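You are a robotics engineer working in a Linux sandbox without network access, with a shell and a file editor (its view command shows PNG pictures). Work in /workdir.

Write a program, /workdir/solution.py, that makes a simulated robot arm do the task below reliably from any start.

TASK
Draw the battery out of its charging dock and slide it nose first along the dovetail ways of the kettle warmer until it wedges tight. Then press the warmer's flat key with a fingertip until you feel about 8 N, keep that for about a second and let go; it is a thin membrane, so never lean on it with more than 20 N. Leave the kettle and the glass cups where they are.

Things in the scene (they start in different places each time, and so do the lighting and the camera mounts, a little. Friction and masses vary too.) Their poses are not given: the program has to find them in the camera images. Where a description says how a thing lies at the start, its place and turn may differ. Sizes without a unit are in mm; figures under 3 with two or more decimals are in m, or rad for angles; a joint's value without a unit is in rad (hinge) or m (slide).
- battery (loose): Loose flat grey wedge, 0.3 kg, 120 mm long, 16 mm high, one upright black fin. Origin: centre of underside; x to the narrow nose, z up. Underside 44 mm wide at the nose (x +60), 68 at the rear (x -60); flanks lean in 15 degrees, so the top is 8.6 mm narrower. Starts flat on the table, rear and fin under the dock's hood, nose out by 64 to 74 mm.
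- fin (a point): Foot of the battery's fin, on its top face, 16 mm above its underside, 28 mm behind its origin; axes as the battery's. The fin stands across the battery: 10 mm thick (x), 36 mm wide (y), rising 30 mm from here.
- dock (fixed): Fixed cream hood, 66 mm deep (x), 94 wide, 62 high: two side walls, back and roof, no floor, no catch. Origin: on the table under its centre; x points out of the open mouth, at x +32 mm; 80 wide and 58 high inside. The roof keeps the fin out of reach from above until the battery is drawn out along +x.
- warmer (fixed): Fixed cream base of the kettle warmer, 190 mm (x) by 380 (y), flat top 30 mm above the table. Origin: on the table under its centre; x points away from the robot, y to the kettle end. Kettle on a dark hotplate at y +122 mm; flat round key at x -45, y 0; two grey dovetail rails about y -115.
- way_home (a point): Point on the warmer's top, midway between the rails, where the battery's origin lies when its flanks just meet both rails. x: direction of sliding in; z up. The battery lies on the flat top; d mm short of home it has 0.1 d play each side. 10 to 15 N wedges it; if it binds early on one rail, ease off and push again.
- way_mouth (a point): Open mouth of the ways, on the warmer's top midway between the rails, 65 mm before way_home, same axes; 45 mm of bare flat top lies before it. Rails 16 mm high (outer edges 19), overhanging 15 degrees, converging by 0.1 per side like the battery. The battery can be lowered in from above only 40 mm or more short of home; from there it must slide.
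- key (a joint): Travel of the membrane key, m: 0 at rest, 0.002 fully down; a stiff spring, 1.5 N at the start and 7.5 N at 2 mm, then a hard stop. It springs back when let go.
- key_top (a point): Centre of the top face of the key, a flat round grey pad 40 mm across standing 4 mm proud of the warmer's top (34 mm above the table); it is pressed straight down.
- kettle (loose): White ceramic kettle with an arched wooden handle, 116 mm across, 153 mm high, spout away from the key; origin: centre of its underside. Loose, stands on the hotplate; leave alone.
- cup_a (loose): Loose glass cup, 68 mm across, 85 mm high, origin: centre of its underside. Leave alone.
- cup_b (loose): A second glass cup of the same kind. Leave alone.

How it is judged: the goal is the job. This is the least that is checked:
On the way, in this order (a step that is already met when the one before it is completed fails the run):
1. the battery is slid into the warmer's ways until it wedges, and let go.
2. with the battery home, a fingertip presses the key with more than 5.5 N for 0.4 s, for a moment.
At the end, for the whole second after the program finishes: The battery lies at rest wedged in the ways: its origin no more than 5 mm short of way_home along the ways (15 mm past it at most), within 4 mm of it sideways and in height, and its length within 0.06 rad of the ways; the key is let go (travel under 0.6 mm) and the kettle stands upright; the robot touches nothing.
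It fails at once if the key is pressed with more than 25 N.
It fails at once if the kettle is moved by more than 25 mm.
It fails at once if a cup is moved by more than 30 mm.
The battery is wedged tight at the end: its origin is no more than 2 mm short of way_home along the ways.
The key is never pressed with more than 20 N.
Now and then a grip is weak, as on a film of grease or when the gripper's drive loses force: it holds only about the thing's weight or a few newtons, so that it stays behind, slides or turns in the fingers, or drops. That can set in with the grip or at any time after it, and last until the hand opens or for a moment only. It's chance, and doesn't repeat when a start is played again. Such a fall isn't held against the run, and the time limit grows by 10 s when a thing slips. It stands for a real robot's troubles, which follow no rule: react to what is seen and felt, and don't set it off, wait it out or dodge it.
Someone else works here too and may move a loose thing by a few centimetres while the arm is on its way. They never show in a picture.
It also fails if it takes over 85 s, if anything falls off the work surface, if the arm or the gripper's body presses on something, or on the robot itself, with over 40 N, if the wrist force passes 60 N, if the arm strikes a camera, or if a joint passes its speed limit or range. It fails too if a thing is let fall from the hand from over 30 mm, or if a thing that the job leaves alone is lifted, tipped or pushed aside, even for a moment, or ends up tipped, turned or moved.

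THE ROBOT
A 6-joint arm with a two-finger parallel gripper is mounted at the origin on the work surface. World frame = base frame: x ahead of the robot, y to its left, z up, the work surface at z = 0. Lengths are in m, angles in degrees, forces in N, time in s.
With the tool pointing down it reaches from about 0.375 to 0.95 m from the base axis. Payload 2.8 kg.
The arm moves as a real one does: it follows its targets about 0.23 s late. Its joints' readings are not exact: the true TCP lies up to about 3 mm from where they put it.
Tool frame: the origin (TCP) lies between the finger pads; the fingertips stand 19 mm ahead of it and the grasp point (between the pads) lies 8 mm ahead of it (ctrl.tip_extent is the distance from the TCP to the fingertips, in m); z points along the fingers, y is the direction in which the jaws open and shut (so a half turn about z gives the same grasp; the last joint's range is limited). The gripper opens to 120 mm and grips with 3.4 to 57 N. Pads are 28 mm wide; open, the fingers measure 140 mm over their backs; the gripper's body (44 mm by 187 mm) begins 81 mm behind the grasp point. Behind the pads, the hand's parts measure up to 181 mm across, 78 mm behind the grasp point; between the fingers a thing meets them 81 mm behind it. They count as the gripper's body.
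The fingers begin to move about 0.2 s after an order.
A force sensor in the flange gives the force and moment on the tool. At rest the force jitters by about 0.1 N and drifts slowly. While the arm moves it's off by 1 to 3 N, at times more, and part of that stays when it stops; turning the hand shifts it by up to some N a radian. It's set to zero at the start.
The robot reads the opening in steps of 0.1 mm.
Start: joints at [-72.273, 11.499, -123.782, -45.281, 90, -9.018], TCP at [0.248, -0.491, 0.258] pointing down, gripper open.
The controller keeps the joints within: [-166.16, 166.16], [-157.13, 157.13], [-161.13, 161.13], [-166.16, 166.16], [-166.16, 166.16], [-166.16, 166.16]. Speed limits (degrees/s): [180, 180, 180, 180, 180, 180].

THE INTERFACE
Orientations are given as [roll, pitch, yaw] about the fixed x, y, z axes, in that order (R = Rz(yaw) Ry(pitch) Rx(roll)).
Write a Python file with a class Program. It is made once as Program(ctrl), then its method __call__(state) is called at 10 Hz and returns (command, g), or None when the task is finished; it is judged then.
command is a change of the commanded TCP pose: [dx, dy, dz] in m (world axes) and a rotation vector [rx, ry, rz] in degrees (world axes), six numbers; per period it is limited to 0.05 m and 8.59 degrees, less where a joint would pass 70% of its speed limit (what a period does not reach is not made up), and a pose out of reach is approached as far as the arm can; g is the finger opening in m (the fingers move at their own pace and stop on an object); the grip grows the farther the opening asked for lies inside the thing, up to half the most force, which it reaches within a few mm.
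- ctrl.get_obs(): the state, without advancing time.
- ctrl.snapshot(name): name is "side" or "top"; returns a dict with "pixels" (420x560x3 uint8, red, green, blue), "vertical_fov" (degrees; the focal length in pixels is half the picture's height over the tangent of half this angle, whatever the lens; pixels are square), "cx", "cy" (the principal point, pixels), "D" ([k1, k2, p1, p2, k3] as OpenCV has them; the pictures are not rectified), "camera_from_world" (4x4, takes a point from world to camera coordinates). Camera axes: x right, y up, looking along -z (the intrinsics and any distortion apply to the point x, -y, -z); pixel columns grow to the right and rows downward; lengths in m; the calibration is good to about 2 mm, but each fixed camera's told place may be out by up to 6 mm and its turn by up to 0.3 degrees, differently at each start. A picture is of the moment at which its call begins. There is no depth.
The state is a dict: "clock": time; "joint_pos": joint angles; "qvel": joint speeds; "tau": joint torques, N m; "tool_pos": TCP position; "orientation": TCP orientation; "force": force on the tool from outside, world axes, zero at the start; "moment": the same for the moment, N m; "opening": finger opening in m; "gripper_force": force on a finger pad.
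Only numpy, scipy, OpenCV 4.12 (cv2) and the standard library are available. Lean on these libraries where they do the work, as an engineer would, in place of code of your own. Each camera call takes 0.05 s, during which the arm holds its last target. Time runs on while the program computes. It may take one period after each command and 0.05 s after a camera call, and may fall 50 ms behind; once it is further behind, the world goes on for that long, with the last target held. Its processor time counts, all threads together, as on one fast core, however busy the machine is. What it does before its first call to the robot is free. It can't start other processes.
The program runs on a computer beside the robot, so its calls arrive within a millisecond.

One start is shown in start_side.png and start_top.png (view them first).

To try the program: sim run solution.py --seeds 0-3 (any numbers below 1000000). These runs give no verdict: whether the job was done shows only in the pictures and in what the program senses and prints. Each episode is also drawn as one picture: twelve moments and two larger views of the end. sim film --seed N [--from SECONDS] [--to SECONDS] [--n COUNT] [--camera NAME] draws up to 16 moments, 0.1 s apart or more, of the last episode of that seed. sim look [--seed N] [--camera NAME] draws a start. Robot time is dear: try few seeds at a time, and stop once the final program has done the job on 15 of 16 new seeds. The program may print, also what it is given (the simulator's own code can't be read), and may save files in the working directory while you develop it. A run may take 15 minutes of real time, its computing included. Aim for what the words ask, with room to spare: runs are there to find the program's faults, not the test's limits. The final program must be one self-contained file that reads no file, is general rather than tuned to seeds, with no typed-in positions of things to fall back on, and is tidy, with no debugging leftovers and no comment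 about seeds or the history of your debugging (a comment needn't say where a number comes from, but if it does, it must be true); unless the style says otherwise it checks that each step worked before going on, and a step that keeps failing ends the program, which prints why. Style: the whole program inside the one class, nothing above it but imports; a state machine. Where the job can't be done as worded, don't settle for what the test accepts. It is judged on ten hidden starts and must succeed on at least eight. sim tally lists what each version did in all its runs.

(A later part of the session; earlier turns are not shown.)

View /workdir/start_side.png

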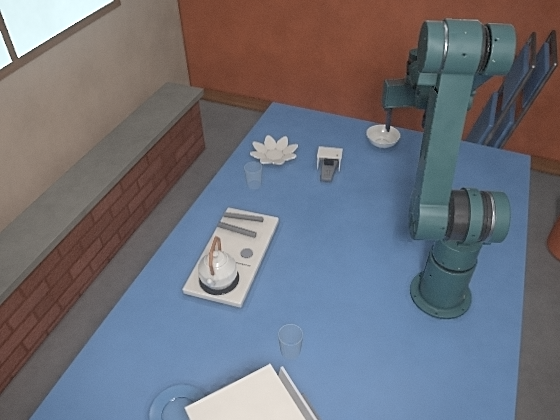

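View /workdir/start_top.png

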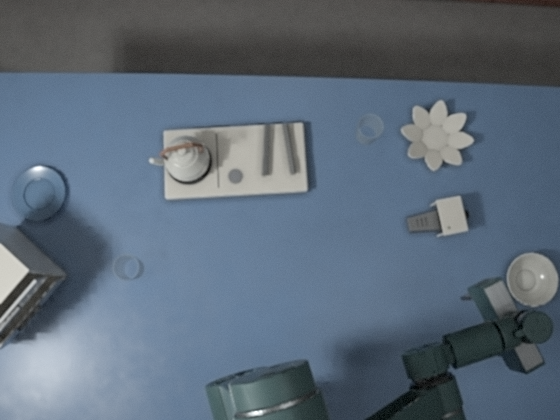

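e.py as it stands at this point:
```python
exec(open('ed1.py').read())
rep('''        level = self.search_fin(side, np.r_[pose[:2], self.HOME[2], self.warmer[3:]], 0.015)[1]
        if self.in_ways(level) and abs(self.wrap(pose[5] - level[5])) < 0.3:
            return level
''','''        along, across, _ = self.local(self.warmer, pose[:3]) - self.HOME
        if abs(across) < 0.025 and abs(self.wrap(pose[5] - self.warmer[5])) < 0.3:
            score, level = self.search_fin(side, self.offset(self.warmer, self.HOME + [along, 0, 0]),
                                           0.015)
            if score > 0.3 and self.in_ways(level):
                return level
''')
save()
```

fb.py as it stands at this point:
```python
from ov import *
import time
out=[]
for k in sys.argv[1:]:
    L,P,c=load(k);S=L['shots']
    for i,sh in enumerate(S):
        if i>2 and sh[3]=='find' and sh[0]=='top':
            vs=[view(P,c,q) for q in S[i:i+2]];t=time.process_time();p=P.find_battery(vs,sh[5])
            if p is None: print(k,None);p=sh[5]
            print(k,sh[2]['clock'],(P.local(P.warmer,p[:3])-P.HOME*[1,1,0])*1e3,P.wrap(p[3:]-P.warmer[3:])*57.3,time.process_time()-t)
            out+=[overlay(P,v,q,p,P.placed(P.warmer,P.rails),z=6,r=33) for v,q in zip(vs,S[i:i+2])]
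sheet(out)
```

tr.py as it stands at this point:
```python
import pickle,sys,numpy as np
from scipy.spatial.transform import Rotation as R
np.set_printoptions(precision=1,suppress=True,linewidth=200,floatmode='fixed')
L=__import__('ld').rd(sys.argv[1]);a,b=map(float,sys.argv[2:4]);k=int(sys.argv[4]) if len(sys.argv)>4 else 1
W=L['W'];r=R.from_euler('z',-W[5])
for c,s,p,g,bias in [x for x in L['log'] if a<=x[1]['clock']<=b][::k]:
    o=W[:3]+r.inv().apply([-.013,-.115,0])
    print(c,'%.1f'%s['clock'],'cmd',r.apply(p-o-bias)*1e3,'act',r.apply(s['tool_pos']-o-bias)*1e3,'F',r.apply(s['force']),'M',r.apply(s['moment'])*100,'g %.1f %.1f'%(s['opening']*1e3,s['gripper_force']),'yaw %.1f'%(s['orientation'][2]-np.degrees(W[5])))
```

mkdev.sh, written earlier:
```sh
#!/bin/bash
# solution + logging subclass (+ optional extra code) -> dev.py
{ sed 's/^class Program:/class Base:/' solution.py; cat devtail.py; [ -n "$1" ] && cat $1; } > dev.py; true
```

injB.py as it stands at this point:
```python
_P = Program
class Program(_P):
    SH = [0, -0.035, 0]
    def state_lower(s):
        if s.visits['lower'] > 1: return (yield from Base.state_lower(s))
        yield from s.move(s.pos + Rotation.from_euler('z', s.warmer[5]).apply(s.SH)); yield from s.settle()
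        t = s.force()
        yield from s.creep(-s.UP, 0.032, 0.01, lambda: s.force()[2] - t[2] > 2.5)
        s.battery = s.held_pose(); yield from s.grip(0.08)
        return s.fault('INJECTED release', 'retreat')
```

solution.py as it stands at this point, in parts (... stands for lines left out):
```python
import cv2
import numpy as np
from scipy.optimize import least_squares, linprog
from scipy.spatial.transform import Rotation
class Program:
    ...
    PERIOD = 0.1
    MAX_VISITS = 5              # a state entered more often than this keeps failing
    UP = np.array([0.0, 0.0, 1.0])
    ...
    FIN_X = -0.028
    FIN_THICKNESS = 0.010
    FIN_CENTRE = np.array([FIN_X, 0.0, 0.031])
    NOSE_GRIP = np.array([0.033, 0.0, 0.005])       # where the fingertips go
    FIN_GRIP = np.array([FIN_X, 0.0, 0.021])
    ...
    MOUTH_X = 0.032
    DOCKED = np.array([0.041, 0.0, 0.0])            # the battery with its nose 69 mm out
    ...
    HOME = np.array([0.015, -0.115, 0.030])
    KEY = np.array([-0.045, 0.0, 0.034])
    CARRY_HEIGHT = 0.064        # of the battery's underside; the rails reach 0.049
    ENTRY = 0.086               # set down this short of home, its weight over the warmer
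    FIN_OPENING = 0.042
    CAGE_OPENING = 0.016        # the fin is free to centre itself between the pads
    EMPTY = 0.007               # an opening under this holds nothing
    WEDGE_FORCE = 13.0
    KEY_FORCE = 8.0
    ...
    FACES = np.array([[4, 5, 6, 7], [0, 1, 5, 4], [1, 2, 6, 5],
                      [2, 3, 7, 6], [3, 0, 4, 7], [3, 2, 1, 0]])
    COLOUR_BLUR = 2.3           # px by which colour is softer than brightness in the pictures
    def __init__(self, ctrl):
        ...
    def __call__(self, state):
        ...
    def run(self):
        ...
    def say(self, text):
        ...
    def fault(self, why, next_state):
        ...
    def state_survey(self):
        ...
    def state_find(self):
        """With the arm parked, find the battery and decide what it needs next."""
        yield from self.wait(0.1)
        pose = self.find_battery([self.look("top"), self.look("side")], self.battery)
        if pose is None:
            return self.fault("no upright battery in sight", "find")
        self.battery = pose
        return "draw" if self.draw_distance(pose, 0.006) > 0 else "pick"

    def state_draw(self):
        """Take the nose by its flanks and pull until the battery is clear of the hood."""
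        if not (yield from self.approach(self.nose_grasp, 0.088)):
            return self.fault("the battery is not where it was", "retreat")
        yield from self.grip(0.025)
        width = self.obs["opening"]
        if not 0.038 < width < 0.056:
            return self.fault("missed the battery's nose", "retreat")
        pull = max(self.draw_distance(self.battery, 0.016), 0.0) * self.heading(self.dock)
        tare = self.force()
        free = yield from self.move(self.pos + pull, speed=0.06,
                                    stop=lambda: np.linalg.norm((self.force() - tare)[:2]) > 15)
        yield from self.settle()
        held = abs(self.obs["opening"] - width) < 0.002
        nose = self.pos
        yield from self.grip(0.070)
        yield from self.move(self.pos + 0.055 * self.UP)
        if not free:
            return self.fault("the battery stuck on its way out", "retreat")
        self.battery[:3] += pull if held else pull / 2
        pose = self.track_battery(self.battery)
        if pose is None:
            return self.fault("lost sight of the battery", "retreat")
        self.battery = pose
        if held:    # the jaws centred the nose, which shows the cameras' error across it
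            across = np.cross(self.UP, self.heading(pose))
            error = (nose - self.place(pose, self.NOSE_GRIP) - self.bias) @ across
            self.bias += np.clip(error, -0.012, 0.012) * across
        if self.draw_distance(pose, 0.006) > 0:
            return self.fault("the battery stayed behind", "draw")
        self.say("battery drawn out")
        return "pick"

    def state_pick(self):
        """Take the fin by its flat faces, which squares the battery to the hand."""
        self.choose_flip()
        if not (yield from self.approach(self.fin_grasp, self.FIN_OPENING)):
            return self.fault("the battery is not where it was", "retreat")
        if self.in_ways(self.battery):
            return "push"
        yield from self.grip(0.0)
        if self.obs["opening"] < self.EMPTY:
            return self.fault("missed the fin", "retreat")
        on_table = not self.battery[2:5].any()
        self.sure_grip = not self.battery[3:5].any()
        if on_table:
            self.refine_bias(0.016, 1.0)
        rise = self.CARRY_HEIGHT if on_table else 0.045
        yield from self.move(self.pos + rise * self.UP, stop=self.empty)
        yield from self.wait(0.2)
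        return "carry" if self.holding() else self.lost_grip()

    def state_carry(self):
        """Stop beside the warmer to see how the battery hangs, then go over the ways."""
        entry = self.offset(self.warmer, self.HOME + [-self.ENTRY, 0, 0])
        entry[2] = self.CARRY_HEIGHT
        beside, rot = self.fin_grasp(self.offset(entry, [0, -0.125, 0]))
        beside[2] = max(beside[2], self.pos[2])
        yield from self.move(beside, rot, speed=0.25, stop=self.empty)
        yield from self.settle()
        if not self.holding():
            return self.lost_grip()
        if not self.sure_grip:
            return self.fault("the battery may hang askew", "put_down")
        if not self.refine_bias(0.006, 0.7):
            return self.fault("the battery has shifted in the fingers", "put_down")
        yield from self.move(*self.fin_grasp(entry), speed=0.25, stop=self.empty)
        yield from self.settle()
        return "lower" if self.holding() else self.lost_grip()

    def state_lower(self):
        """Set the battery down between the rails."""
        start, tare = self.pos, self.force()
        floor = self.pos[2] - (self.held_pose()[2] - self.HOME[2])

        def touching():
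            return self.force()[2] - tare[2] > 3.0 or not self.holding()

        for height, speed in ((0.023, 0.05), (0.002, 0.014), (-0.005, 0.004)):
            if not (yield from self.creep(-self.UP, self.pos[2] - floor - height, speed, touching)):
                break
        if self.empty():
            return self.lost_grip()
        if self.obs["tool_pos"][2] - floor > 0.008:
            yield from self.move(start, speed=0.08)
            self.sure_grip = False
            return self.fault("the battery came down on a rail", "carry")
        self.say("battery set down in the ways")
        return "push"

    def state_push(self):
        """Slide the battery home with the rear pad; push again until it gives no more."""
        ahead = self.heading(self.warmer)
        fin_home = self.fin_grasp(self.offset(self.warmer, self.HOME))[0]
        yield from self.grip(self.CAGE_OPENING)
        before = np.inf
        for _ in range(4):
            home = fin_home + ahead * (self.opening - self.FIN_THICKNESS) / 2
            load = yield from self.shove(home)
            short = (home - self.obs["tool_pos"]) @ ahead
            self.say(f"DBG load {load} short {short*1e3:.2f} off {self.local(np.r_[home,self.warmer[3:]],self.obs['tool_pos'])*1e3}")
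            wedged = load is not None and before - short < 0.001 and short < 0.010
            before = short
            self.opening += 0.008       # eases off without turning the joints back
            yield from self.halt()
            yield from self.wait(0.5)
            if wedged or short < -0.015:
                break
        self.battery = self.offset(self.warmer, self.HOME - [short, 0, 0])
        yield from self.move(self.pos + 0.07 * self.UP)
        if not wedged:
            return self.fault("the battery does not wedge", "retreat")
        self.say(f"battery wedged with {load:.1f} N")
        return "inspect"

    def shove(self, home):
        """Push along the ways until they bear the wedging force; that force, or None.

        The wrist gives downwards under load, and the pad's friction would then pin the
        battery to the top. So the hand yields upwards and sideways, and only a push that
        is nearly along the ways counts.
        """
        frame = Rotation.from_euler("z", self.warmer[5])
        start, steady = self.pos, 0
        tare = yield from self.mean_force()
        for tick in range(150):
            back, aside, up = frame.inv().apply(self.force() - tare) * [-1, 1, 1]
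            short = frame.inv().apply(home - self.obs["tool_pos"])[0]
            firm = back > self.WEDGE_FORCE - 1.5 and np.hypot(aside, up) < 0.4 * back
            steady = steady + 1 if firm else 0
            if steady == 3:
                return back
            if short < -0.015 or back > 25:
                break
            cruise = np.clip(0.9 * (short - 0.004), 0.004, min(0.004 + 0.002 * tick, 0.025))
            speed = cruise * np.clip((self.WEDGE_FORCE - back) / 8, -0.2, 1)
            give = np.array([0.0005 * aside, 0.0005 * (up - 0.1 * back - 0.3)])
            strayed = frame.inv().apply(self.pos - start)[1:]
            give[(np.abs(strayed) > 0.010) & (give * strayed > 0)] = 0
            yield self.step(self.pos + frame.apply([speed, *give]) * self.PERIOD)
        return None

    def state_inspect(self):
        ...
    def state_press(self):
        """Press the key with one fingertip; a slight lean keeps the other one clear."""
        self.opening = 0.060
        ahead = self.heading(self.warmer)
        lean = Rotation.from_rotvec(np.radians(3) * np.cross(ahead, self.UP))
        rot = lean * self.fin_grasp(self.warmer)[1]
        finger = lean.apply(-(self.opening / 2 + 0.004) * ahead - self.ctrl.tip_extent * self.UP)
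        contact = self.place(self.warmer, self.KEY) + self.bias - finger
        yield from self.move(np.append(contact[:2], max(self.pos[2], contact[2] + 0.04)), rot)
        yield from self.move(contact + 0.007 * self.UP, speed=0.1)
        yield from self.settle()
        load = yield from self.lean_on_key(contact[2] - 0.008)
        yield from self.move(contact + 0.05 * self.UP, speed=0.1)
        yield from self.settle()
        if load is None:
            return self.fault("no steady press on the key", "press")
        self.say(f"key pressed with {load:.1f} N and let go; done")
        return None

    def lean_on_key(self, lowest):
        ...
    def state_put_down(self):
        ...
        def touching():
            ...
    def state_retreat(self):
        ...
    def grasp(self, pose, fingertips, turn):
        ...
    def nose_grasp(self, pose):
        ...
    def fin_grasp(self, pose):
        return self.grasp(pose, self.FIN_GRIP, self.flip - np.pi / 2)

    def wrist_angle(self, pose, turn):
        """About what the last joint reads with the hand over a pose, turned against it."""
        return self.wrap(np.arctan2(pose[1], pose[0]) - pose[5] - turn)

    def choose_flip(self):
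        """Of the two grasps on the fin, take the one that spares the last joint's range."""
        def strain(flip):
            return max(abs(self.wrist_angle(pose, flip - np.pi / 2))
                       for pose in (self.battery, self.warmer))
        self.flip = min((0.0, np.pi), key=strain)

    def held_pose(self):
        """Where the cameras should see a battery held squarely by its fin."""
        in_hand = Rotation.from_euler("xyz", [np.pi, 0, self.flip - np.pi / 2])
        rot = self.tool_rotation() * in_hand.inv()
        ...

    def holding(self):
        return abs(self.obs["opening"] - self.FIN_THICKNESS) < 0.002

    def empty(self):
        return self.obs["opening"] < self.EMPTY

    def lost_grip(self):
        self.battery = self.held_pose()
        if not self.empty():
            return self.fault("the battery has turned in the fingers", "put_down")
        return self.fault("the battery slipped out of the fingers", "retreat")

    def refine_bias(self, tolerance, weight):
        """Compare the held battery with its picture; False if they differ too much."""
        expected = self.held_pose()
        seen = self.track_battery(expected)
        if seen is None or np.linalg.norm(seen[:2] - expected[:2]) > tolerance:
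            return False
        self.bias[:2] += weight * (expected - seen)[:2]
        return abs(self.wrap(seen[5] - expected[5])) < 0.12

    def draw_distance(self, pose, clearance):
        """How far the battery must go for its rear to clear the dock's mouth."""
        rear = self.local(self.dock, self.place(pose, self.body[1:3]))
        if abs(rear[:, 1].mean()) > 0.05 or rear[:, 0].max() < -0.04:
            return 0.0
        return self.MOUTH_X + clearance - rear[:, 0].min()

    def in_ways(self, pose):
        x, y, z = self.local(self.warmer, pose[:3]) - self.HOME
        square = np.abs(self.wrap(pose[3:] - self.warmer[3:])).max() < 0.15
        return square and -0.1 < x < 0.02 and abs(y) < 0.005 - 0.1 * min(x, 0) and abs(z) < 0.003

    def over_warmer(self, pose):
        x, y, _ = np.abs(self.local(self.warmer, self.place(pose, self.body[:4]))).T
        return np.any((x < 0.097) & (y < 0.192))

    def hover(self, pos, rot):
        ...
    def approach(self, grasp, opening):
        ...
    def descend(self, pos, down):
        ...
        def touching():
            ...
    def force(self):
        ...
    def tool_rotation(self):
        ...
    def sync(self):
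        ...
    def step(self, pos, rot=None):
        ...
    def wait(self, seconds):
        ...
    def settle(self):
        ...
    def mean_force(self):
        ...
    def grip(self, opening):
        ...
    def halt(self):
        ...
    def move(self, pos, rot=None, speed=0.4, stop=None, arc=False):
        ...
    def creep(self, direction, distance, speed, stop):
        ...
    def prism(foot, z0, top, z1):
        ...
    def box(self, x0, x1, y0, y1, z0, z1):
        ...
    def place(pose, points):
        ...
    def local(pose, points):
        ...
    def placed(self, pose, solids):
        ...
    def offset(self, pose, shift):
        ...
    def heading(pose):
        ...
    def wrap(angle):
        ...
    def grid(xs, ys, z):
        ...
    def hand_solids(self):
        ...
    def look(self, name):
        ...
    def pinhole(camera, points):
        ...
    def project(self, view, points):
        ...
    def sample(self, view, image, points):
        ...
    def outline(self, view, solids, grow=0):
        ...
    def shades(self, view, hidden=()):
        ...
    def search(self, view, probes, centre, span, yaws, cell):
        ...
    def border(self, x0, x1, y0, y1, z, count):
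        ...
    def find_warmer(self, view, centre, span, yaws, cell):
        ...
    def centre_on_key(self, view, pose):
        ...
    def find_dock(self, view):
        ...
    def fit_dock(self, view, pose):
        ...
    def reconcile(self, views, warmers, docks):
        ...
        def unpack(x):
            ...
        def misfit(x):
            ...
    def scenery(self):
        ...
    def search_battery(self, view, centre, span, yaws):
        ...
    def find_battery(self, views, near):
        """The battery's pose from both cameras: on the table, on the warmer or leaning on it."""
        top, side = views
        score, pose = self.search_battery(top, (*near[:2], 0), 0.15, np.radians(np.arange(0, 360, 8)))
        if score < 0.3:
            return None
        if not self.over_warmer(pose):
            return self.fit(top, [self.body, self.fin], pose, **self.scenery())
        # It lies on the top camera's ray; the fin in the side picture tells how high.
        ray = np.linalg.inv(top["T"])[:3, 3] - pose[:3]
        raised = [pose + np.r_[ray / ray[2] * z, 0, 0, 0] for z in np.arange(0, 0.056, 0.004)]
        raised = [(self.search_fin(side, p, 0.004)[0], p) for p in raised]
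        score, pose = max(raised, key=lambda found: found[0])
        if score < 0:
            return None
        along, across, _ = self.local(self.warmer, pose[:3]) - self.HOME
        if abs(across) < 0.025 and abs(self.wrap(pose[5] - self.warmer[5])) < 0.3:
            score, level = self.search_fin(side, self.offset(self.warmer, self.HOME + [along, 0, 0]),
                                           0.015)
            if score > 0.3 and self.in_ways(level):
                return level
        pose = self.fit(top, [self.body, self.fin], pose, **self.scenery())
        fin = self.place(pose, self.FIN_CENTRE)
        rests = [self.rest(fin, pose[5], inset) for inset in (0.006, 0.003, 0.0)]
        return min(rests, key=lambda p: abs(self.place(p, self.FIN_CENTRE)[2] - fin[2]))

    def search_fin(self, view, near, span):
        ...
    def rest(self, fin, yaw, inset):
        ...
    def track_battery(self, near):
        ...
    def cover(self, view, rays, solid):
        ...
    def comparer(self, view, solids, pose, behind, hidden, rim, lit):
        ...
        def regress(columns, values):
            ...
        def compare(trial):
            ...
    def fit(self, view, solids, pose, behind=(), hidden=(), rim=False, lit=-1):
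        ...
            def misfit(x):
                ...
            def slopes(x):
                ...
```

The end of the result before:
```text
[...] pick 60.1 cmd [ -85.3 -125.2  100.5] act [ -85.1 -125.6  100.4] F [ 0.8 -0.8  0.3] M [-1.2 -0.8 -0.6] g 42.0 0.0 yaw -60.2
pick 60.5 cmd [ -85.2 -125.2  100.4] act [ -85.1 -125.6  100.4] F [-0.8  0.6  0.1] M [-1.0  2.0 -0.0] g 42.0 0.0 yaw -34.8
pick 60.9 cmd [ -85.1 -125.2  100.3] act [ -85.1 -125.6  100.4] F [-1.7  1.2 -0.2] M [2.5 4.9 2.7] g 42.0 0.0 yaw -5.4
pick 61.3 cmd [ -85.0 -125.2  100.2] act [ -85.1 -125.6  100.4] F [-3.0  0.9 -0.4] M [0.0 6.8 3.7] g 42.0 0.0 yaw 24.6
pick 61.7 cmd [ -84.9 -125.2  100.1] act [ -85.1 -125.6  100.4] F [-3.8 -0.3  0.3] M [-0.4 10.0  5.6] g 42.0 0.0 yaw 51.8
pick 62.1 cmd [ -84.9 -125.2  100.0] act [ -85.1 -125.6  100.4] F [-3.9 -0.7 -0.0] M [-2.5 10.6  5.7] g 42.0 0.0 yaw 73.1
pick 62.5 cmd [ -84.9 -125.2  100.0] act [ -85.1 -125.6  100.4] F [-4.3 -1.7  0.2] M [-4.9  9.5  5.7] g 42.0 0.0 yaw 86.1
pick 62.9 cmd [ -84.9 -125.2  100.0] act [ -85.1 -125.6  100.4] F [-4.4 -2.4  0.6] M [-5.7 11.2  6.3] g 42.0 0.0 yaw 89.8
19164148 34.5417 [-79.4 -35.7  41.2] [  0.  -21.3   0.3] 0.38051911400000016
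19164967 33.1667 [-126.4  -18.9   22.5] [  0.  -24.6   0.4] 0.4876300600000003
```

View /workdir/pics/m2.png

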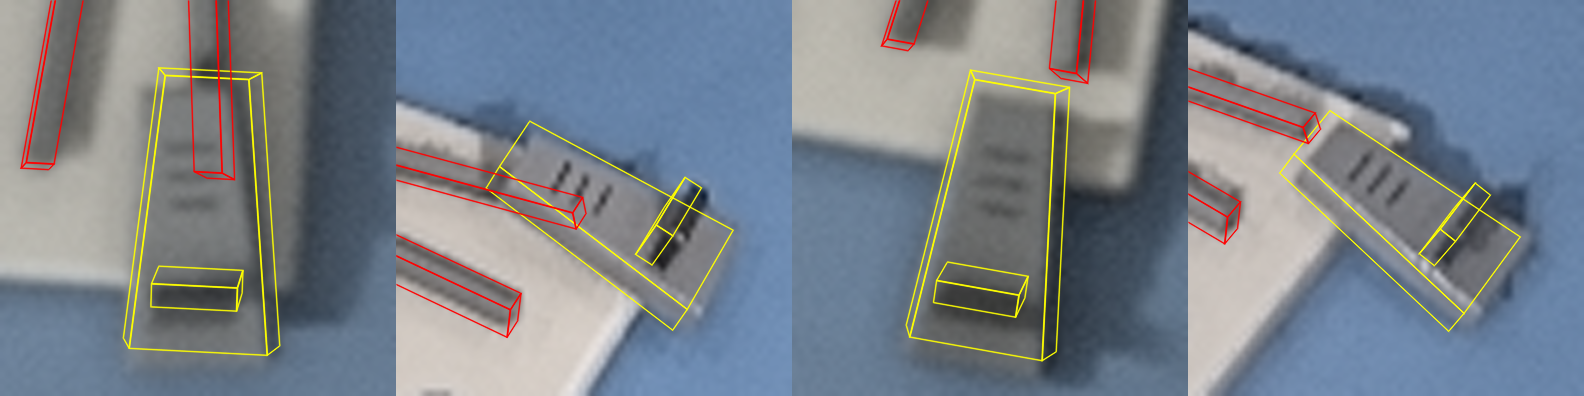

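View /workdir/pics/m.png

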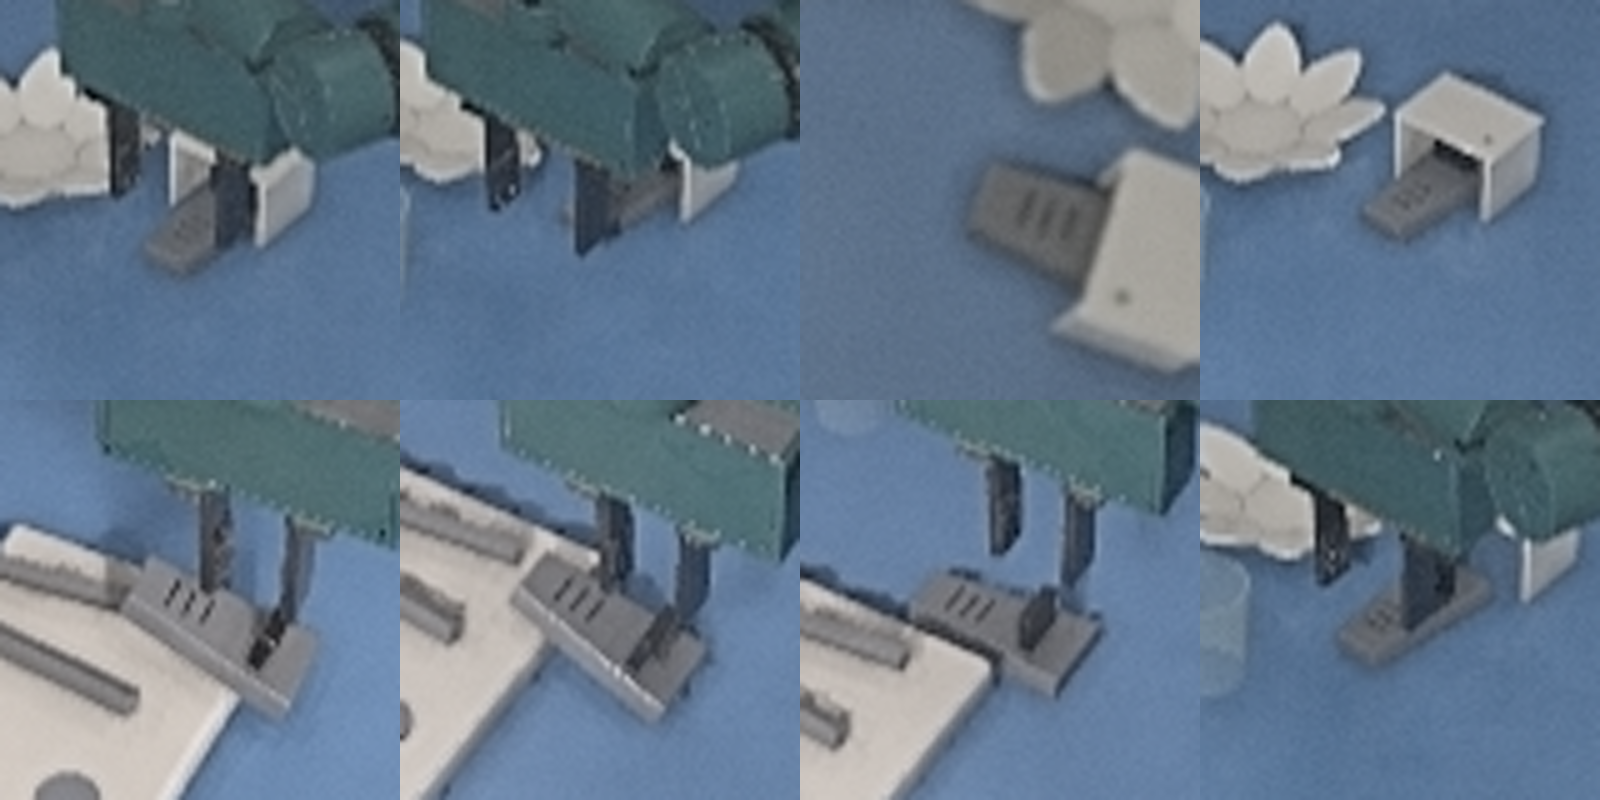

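```bash
cd /workdir; cat > e.py <<'E'
exec(open('ed1.py').read())
method('state_draw','''
    def state_draw(self):
        """Take the nose by its flanks and pull until the battery is clear of the hood."""
        if not (yield from self.approach(self.nose_grasp, 0.088)):
            return self.fault("the battery is not where it was", "retreat")
        yield from self.grip(0.025)
        start, width, tare = self.pos, self.obs["opening"], self.force()
        if not 0.036 < width < 0.058:
            return self.fault("missed the battery's nose", "retreat")

        def slipping():
            return abs(self.obs["opening"] - width) > 0.002

        def stuck():
            return np.linalg.norm((self.force() - tare)[:2]) > 15

        pull = max(self.draw_distance(self.battery, 0.016), 0.0) * self.heading(self.dock)
        drawn = yield from self.move(start + pull, speed=0.06, stop=lambda: slipping() or stuck())
        yield from self.settle()
        drawn, nose = drawn and not slipping(), self.pos
        self.battery[:2] += (nose - start)[:2] * (1.0 if drawn else 0.5)
        yield from self.grip(0.072)
        yield from self.move(self.pos + 0.06 * self.UP)
        if not drawn:
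            return self.fault("the battery slipped or stuck on its way out", "draw")
        pose = self.track_battery(self.battery)
        if pose is None:
            return self.fault("lost sight of the battery", "retreat")
        self.battery = pose
        # The jaws have centred the nose, which shows the cameras' error across it.
        across = np.cross(self.UP, self.heading(pose))
        error = (nose - self.place(pose, self.NOSE_GRIP) - self.bias) @ across
        if abs(error) < 0.013:
            self.bias += error * across
        if self.draw_distance(pose, 0.004) > 0:
            return self.fault("the battery stayed behind", "draw")
        self.say("battery drawn out")
        return "pick"
''')
rep('self.draw_distance(pose, 0.006) > 0 else "pick"','self.draw_distance(pose, 0.004) > 0 else "pick"')
method('state_pick','''
    def state_pick(self):
        """Take the fin by its flat faces, which squares the battery to the hand."""
        self.choose_flip()
        if not (yield from self.approach(self.fin_grasp, self.FIN_OPENING)):
            return self.fault("the battery is not where it was", "retreat")
        if self.in_ways(self.battery):
            return "push"
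        on_table = not self.over_warmer(self.battery)
        if not on_table and not (yield from self.close_gently()):
            return self.fault("the fingers cannot close on the fin", "retreat")
        yield from self.grip(0.0)
        if self.empty():
            return self.fault("missed the fin", "retreat")
        self.sure_grip = not self.battery[3:5].any()
        if on_table:
            self.refine_bias(0.016, 1.0)
        rise = self.CARRY_HEIGHT if on_table else 0.045
        if not (yield from self.move(self.pos + rise * self.UP, stop=self.empty)):
            return self.lost_grip()
        return "carry"
''')
method('state_carry','''
    def state_carry(self):
        """Stop beside the warmer to see how the battery hangs, then go over the ways."""
        entry = self.offset(self.warmer, self.HOME + [-self.ENTRY, 0, 0])
        entry[2] = self.CARRY_HEIGHT
        beside, rot = self.fin_grasp(self.offset(entry, [0, -0.135, 0]))
        beside[2] = max(beside[2], self.pos[2])
        if not (yield from self.convey(beside, rot)):
            return self.lost_grip()
        if not self.sure_grip:
            return self.fault("the battery may hang askew", "put_down")
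        if not self.refine_bias(0.006, 0.7):
            return self.fault("the battery has shifted in the fingers", "put_down")
        if not (yield from self.convey(*self.fin_grasp(entry))):
            return self.lost_grip()
        return "lower"
''')
method('lost_grip','''
    def lost_grip(self):
        self.battery, self.sure_grip = self.held_pose(), False
        if self.empty():
            return self.fault("the battery slipped out of the fingers", "retreat")
        return self.fault("the battery turned in the fingers",
                          "carry" if self.holding() else "put_down")

    def convey(self, pos, rot):
        """Move with the battery in hand; False if it did not stay square in the fingers."""
        arrived = yield from self.move(pos, rot, 0.28, lambda: not self.holding())
        yield from self.settle()
        return arrived and self.holding()

    def close_gently(self):
        """Close on a fin that may not slide, the hand giving way to what it feels."""
        tare = yield from self.mean_force()
        for _ in range(80):
            load = self.force() - tare
            if np.linalg.norm(load) < 6:
                self.opening -= 0.0013
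            if self.opening < 0.006:
                return True
            yield self.step(self.pos + 0.0006 * load * self.PERIOD)
        return False
''')
method('choose_flip','''
    def choose_flip(self):
        """Turn the hand half round on the fin only if the last joint's range calls for it."""
        strained = abs(self.wrist_angle(self.battery, -np.pi / 2)) > np.radians(145)
        self.flip = np.pi if strained else 0.0
''')
rep('''        self.say("battery set down in the ways")
''','''        yield from self.grip(self.CAGE_OPENING)
        self.say("battery set down in the ways")
''')
rep('''        yield from self.grip(self.CAGE_OPENING)
        before''','''        before''')
rep('''        pose = self.fit(top, [self.body, self.fin], pose, **self.scenery())
        fin = self.place(pose, self.FIN_CENTRE)
        rests = [self.rest(fin, pose[5], inset) for inset in (0.006, 0.003, 0.0)]
        return min(rests, key=lambda p: abs(self.place(p, self.FIN_CENTRE)[2] - fin[2]))
''','''        height = self.place(pose, self.FIN_CENTRE)[2]
        for _ in range(2):
            pose = self.fit(top, [self.body, self.fin], pose, **self.scenery())
            fin = self.place(pose, self.FIN_CENTRE)
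            rests = [self.rest(fin, pose[5], inset) for inset in (0.006, 0.003, 0.0)]
            pose = min(rests, key=lambda p: abs(self.place(p, self.FIN_CENTRE)[2] - height))
        return pose
''')
rep("0.0005 * (up - 0.1 * back - 0.3)","0.0006 * (up - 0.1 * back - 0.3)")
rep("contact + 0.007 * self.UP","contact + 0.0055 * self.UP")
rep("self.opening += 0.008 ","self.opening += 0.007 ")
save()
E
python3 e.py;  python3 fb.py 19164148 19164967
sed -i 's/\[0, -0.035, 0\]/[0.02, 0.03, 0]/' injB.py; cp injB.py injB3.py; sed -i 's/\[0.02, 0.03, 0\]/[0, -0.035, 0]/' injB.py
cat > injF.py <<'E'
_P = Program
class Program(_P):
    def state_lower(s):
        yield from s.move(s.pos - 0.022 * s.UP); yield from s.settle(); s.battery = s.held_pose(); yield from s.grip(0.03)
        return s.fault('INJECTED drop into ways', 'retreat')
E
for n in B B3 F; do ./mkdev.sh inj$n.py; mv dev.py dev$n.py; done
sim run devB.py --seeds 6 > oB 2>&1 & sleep 1; sim run devB3.py --seeds 9 > oB2 2>&1 & sleep 1; sim run devF.py --seeds 11 > oC 2>&1; wait; cat oB oB2 oC
```

```text
19164148 34.5417 [-84.9 -36.8  39. ] [  0.  -21.3  -1.7] 0.6457218170000001
19164967 33.1667 [-135.4  -20.7   19.5] [  0.  -21.2  -1.8] 0.7379962320000004
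seed 6: ran (88.3 s, 0.4 s of it while the program computed)
  peaks (forces smoothed over 0.04 s; joint_speed as a share of its limit): {'wrist_N': 20.62, 'joint_speed': 0.52}
  printed:
    /workdir/logs/19593086.pk
    [  0.5 s]   find [ 464.6 -371.     0.     0.     0.   125.1] sc 0.50 W [569.4 190.2  -2.4] D [ 488.  -402.2  124.4]
    [  2.5 s]   draw track [-4.6  2.2  0.   0.   0.  -1.3] sc 0.48 bias [0. 0. 0.]
    [  4.0 s]   draw track [-4.9  1.6  0.   0.   0.  -0.4] sc 0.47 bias [0. 0. 0.]
    [ 10.8 s]   draw track [-3.1  0.9  0.   0.   0.   0.5] sc 0.77 bias [0. 0. 0.]
    [ 10.8 s] battery drawn out
    [ 13.8 s]   pick track [-0.2  0.2  0.   0.   0.   0.5] sc 0.84 bias [1.  0.7 0. ]
    [ 14.7 s]   pick track [-0.9  0.3  0.   0.   0.   0.6] sc 0.70 bias [1.  0.7 0. ]
    [ 17.9 s]   pick track [-2.7  1.3 -0.  -0.  -0.   0.6] sc 0.63 bias [1.  0.7 0. ]
    [ 21.9 s]   carry track [ 3.1 -0.1  0.  -0.  -0.  -0.7] sc 0.67 bias [0.5 3.7 0. ]
    [ 27.7 s] INJECTED release -> retreat
    [ 32.1 s]   find [492.8  41.3  39.   -0.  -21.3  -4.1] sc -0.04 W [569.4 190.2  -2.4] D [ 488.  -402.2  124.4]
    [ 35.4 s]   pick track [0. 0. 0. 0. 0. 0.] sc 0.61 bias [-1.6  3.9  0. ]
    [ 36.3 s]   pick track [-0.1  2.   0.1  0.   0.   0. ] sc 0.50 bias [-1.6  3.9  0. ]
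    [ 46.4 s] the battery may hang askew -> put_down
    [ 51.5 s]   pick track [ 2.1 -4.3  0.   0.   0.   0.4] sc 0.83 bias [-1.6  3.9  0. ]
    [ 52.5 s]   pick track [ 2.3 -5.1  0.   0.   0.   0.2] sc 0.77 bias [-1.6  3.9  0. ]
    [ 55.6 s]   pick track [-0.1 -5.5  0.  -0.   0.   0.8] sc 0.58 bias [-1.6  3.9  0. ]
    [ 57.1 s]   carry track [ 0.1  4.3 -0.  -0.  -0.  -0.4] sc 0.67 bias [-1.3  9.3  0. ]
    [ 61.5 s] battery set down in the ways
    [ 71.8 s] DBG load 13.053426504699583 short 0.90 off [-0.9 -1.   1.5]
    [ 76.8 s] DBG load 13.089808146145296 short 0.88 off [-0.9 -0.5 -0.3]
    [ 78.0 s] battery wedged with 13.1 N
    [ 78.8 s]   inspect track [3.  0.1 0.  0.  0.  0. ] sc 0.56 bias [-1.5  6.3  0. ]
    [ 87.0 s] key pressed with 8.2 N and let go; done
seed 6 drawn, picture: /workdir/pics/film_26_6.png
1 run
seed 9: stopped at 105.01 s: out of time (105.01 s, 0.23 s of it while the program computed)
  peaks (forces smoothed over 0.04 s; joint_speed as a share of its limit): {'wrist_N': 12.9, 'joint_speed': 0.39}
  printed:
    /workdir/logs/19594178.pk
    [  0.5 s]   find [ 542.2 -427.7    0.     0.     0.    51.4] sc 0.49 W [555.1 205.8   5.9] D [ 519.8 -459.    51.4]
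    [  3.6 s]   draw track [ 0.8 -2.3  0.   0.   0.   3.4] sc 0.44 bias [0. 0. 0.]
    [  5.2 s]   draw track [-0.5 -3.   0.   0.   0.   5. ] sc 0.33 bias [0. 0. 0.]
    [ 10.6 s] the battery slipped or stuck on its way out -> draw
    [ 11.6 s]   draw track [-4.8 -6.2  0.   0.   0.   2.7] sc 0.42 bias [0. 0. 0.]
    [ 12.9 s]   draw track [-5.8 -3.8  0.   0.   0.   0.3] sc 0.32 bias [0. 0. 0.]
    [ 19.5 s]   draw track [-6.  -3.1  0.   0.   0.   2.1] sc 0.60 bias [0. 0. 0.]
    [ 19.5 s] battery drawn out
    [ 22.4 s]   pick track [-0.4  0.1  0.   0.   0.  -1. ] sc 0.77 bias [-1.3  1.   0. ]
    [ 23.4 s]   pick track [-0.9 -0.2  0.   0.   0.  -0.8] sc 0.79 bias [-1.3  1.   0. ]
    [ 26.6 s]   pick track [10.5  1.7 -0.   0.   0.   1.2] sc 0.63 bias [-1.3  1.   0. ]
    [ 29.9 s]   carry track [-2.4 -0.6  0.   0.   0.1  1.1] sc 0.74 bias [-6.2 -8.5  0. ]
    [ 34.8 s] INJECTED release -> retreat
    [ 39.3 s]   find [514.1  90.7  30.    0.    0.    5.9] sc 0.59 W [555.1 205.8   5.9] D [ 519.8 -459.    51.4]
    [ 42.6 s]   pick track [0. 0. 0. 0. 0. 0.] sc 0.50 bias [-4.6 -7.9  0. ]
    [ 43.5 s]   pick track [0. 0. 0. 0. 0. 0.] sc 0.46 bias [-4.6 -7.9  0. ]
    [ 57.2 s] DBG load None short -15.21 off [15.2  1.4 11.5]
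    [ 58.4 s] the battery does not wedge -> retreat
    [ 62.6 s]   find [599.2  90.8  30.    0.    0.    5.9] sc 0.41 W [555.1 205.8   5.9] D [ 519.8 -459.    51.4]
    [ 66.0 s]   pick track [0. 0. 0. 0. 0. 0.] sc 0.42 bias [-4.6 -7.9  0. ]
    [ 66.9 s]   pick track [-2.5 -4.8  0.   0.   0.   0. ] sc 0.45 bias [-4.6 -7.9  0. ]
    [ 74.3 s] DBG load None short -15.22 off [15.2 -4.5  9.6]
    [ 75.5 s] the battery does not wedge -> retreat
    [ 79.7 s]   find [599.2  91.8  30.    0.    0.    5.9] sc 0.41 W [555.1 205.8   5.9] D [ 519.8 -459.    51.4]
    [ 83.1 s]   pick track [-0.1 -1.   0.   0.   0.   0. ] sc 0.40 bias [-4.6 -7.9  0. ]
    [ 84.0 s]   pick track [-1.3 -2.9  0.   0.   0.   0. ] sc 0.40 bias [-4.6 -7.9  0. ]
    [ 91.3 s] DBG load None short -15.21 off [15.2 -3.  10. ]
    [ 92.5 s] the battery does not wedge -> retreat
    [ 96.8 s]   find [599.3  92.2  30.    0.    0.    5.9] sc 0.44 W [555.1 205.8   5.9] D [ 519.8 -459.    51.4]
    [100.2 s]   pick track [0. 0. 0. 0. 0. 0.] sc 0.43 bias [-4.6 -7.9  0. ]
    [101.1 s]   pick track [-2.2 -1.8  0.   0.   0.   0. ] sc 0.45 bias [-4.6 -7.9  0. ]
seed 9 drawn, picture: /workdir/pics/film_27_9.png
1 run
seed 11: ran (63.21 s, 0.21 s of it while the program computed)
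  peaks (forces smoothed over 0.04 s; joint_speed as a share of its limit): {'wrist_N': 17.72, 'joint_speed': 0.46}
  printed:
    /workdir/logs/19595176.pk
    [  0.5 s]   find [ 408.9 -241.8    0.     0.     0.    89.8] sc 0.56 W [512.8 151.5 -10.7] D [ 407.1 -288.9   88.7]
    [  2.8 s]   draw track [-4.5 -1.8  0.   0.   0.  -0.1] sc 0.49 bias [0. 0. 0.]
    [  4.3 s]   draw track [-4.6 -0.7  0.   0.   0.  -1.4] sc 0.46 bias [0. 0. 0.]
    [ 10.9 s]   draw track [-1.4 -0.9  0.   0.   0.  -1.2] sc 0.74 bias [0. 0. 0.]
    [ 10.9 s] battery drawn out
    [ 13.7 s]   pick track [-1.5 -1.3  0.   0.   0.   1.3] sc 0.76 bias [-1.7  0.   0. ]
    [ 14.7 s]   pick track [-2.8 -1.3  0.   0.   0.   1. ] sc 0.66 bias [-1.7  0.   0. ]
    [ 17.8 s]   pick track [-2.  -2.1 -0.   0.  -0.   1.8] sc 0.60 bias [-1.7  0.   0. ]
    [ 21.3 s]   carry track [-1.7 -3.2 -0.  -0.  -0.   1.2] sc 0.65 bias [-3.7  2.1  0. ]
    [ 24.5 s] INJECTED drop into ways -> retreat
    [ 28.8 s]   find [418.8  52.4  30.    0.    0.  -10.7] sc 0.55 W [512.8 151.5 -10.7] D [ 407.1 -288.9   88.7]
    [ 32.0 s]   pick track [-0.6 -2.2  0.   0.   0.   0. ] sc 0.58 bias [-2.1  4.1  0. ]
    [ 32.9 s]   pick track [-0.6 -2.2  0.   0.   0.   0. ] sc 0.52 bias [-2.1  4.1  0. ]
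    [ 48.0 s] DBG load 12.811089806094975 short -1.93 off [ 1.9  1.4 -2.6]
    [ 52.1 s] DBG load 14.223256774149245 short -1.96 off [ 2.   2.1 -4.1]
    [ 53.3 s] battery wedged with 14.2 N
    [ 54.0 s]   inspect track [-2.9 -0.6  0.   0.   0.   0. ] sc 0.67 bias [-2.1  4.1  0. ]
    [ 61.9 s] key pressed with 8.1 N and let go; done
seed 11 drawn, picture: /workdir/pics/film_28_11.png
1 run
```

```bash
cd /workdir; python3 fb.py 19594178; python3 tr.py 19594178 7.4 10.6 2 | cut -c1-150; python3 tr.py 19594178 30 35 3 | cut -c1-150
```

View /workdir/pics/m.png

```text
19594178 39.275 [-67.6   4.8  30. ] [0. 0. 0.] 0.24568519500000008
19594178 62.575 [17.1 -3.9 30. ] [0. 0. 0.] 0.23069907599999961
19594178 79.675 [17.2 -2.9 30. ] [0. 0. 0.] 0.22654374599999993
19594178 96.775 [17.3 -2.5 30. ] [0. 0. 0.] 0.22802902199999986
draw 7.4 cmd [ -41.6 -490.3   24.0] act [ -41.5 -490.1   24.7] F [-3.2  3.7  0.4] M [-2.9 -1.6 -8.0] g 88.0 0.0 yaw 45.5
draw 7.6 cmd [ -41.6 -490.3   24.0] act [ -41.4 -490.3   24.2] F [-3.0  3.9  0.6] M [-3.2 -1.6 -7.9] g 88.0 0.0 yaw 45.5
draw 7.8 cmd [ -41.6 -490.3   24.0] act [ -41.4 -490.3   24.1] F [-2.9  3.7  0.6] M [-4.0 -2.5 -7.9] g 70.3 0.0 yaw 45.5
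draw 8.0 cmd [ -41.6 -490.3   24.0] act [ -41.5 -490.2   23.9] F [-3.1  3.8  0.3] M [-7.1 -1.8 -7.5] g 43.8 27.3 yaw 45.5
draw 8.2 cmd [ -41.3 -490.0   24.0] act [ -41.5 -490.2   23.9] F [-3.1  3.5  0.1] M [-6.8 -2.2 -7.8] g 43.8 27.3 yaw 45.5
draw 8.4 cmd [ -38.7 -487.3   24.0] act [ -41.5 -490.2   23.9] F [-3.3  3.6  0.2] M [-8.3 -2.1 -8.1] g 43.8 27.3 yaw 45.5
draw 8.6 cmd [ -33.7 -482.3   24.0] act [ -38.6 -489.2   25.7] F [-4.1  6.9  8.9] M [ 47.1  13.9 -16.3] g 42.4 28.6 yaw 45.5
draw 8.8 cmd [ -36.2 -489.9   27.5] act [ -34.5 -488.6   27.7] F [-5.8  4.3 11.8] M [ -0.5  62.5 -16.8] g 40.4 28.9 yaw 45.5
draw 9.0 cmd [ -36.2 -489.9   27.5] act [ -31.5 -489.4   29.4] F [-3.4  5.9  8.9] M [ 28.5   4.1 -16.0] g 39.0 28.7 yaw 45.6
draw 9.2 cmd [ -36.2 -489.9   27.5] act [ -31.2 -490.0   29.6] F [-4.0  6.2 11.2] M [ 39.1  16.8 -17.2] g 38.8 28.9 yaw 45.5
draw 9.4 cmd [ -31.2 -490.1   29.6] act [ -31.2 -490.1   29.6] F [-4.5  6.3 11.3] M [ 42.2  25.3 -18.9] g 38.8 28.9 yaw 45.5
draw 9.6 cmd [ -31.2 -490.1   29.6] act [ -33.8 -487.9   25.8] F [-4.2  4.4 -1.3] M [ 4.4  7.4 -8.1] g 56.4 0.0 yaw 45.6
draw 9.8 cmd [ -31.2 -490.1   29.6] act [ -34.1 -487.4   25.4] F [-2.9  4.0 -0.0] M [ 1.7 -0.9 -7.9] g 71.8 0.0 yaw 45.7
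draw 10.0 cmd [ -31.2 -490.1   33.6] act [ -35.4 -488.9   25.6] F [-2.8  4.1 -1.1] M [-2.2 -2.5 -8.9] g 72.0 0.0 yaw 45.6
draw 10.2 cmd [ -31.2 -490.1   59.6] act [ -35.4 -490.3   28.9] F [-3.2  4.2 -0.7] M [-3.8 -2.8 -8.9] g 72.0 0.0 yaw 45.5
draw 10.4 cmd [ -31.2 -490.1   85.6] act [ -35.3 -490.7   44.4] F [-2.8  3.4 -0.9] M [-3.0 -2.7 -8.4] g 72.0 0.0 yaw 45.5
carry 30.1 cmd [ -87.5 -119.6  104.0] act [ -87.4 -135.6  104.8] F [-0.6 -1.9 -3.3] M [-2.4  8.8 -1.2] g 9.9 28.5 yaw -90.0
carry 30.4 cmd [-86.7 -56.0 104.0] act [ -87.4 -117.3  104.0] F [ 0.2 -3.4 -4.4] M [-8.7  8.5 -0.9] g 9.9 28.5 yaw -90.1
carry 30.7 cmd [-86.1  -4.1 104.0] act [-87.0 -59.5 102.3] F [-0.3 -1.7 -4.0] M [ 2.1  6.5 -0.2] g 9.9 28.5 yaw -90.0
carry 31.0 cmd [-86.0  -0.0 104.0] act [-86.9 -10.3 102.6] F [-0.8 -0.6 -3.5] M [ 9.9 10.6  0.4] g 9.9 28.5 yaw -89.9
carry 31.3 cmd [-86.0  -0.0 104.0] act [-86.7  -0.9 103.7] F [-0.9 -1.3 -3.7] M [ 0.7  9.2 -0.0] g 9.9 28.5 yaw -90.0
lower 31.6 cmd [-79.1  10.4 104.0] act [-86.6  -0.0 103.9] F [-1.1 -1.7 -3.5] M [-2.9  8.0 -0.4] g 9.9 28.5 yaw -90.0
lower 31.9 cmd [-66.0  30.0 104.0] act [-78.1  10.9 106.4] F [-1.5 -2.2 -4.0] M [-2.5 12.4 -0.3] g 9.9 28.5 yaw -90.0
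lower 32.2 cmd [-66.0  30.0 104.0] act [-67.4  27.5 105.3] F [-0.6 -0.5 -3.7] M [2.0 7.4 0.4] g 9.9 28.5 yaw -89.9
lower 32.5 cmd [-66.0  30.0 103.0] act [-66.2  29.7 104.3] F [-0.9 -1.6 -3.4] M [ 1.1  8.0 -0.3] g 9.9 28.5 yaw -90.0
lower 32.8 cmd [-66.0  30.0 100.0] act [-66.8  30.0 102.5] F [-0.7 -1.9 -3.3] M [ 0.7  7.4 -0.4] g 9.9 28.5 yaw -90.0
lower 33.1 cmd [-66.0  30.0  97.0] act [-66.8  30.0  99.7] F [-0.7 -1.7 -3.4] M [ 0.4  8.2 -0.7] g 9.9 28.5 yaw -90.0
lower 33.4 cmd [-66.0  30.0  94.0] act [-66.4  30.0  97.1] F [-0.9 -1.5 -3.7] M [-1.6  8.6 -0.3] g 9.9 28.5 yaw -90.0
lower 33.7 cmd [-66.0  30.0  91.0] act [-65.9  30.0  94.4] F [-0.2 -1.1 -3.0] M [ 0.7  7.6 -0.2] g 9.9 28.5 yaw -90.0
lower 34.0 cmd [-65.4  30.0  91.9] act [-65.4  30.0  91.9] F [-1.9 -1.4  0.3] M [4.2 8.6 0.6] g 9.9 28.5 yaw -90.0
lower 34.3 cmd [-65.4  30.0  91.9] act [-64.5  30.0  91.6] F [-2.5 -1.2  3.1] M [15.2 15.0  3.3] g 9.9 28.5 yaw -90.0
lower 34.6 cmd [-65.4  30.0  91.9] act [-66.0  29.7  90.3] F [-0.7 -1.4 -0.4] M [-1.9  0.9 -0.4] g 76.1 0.0 yaw -90.0
retreat 34.9 cmd [-65.4  30.0  91.9] act [-65.5  29.8  91.9] F [-0.4 -1.3 -0.2] M [-1.3  1.6 -0.5] g 80.0 0.0 yaw -90.0
```

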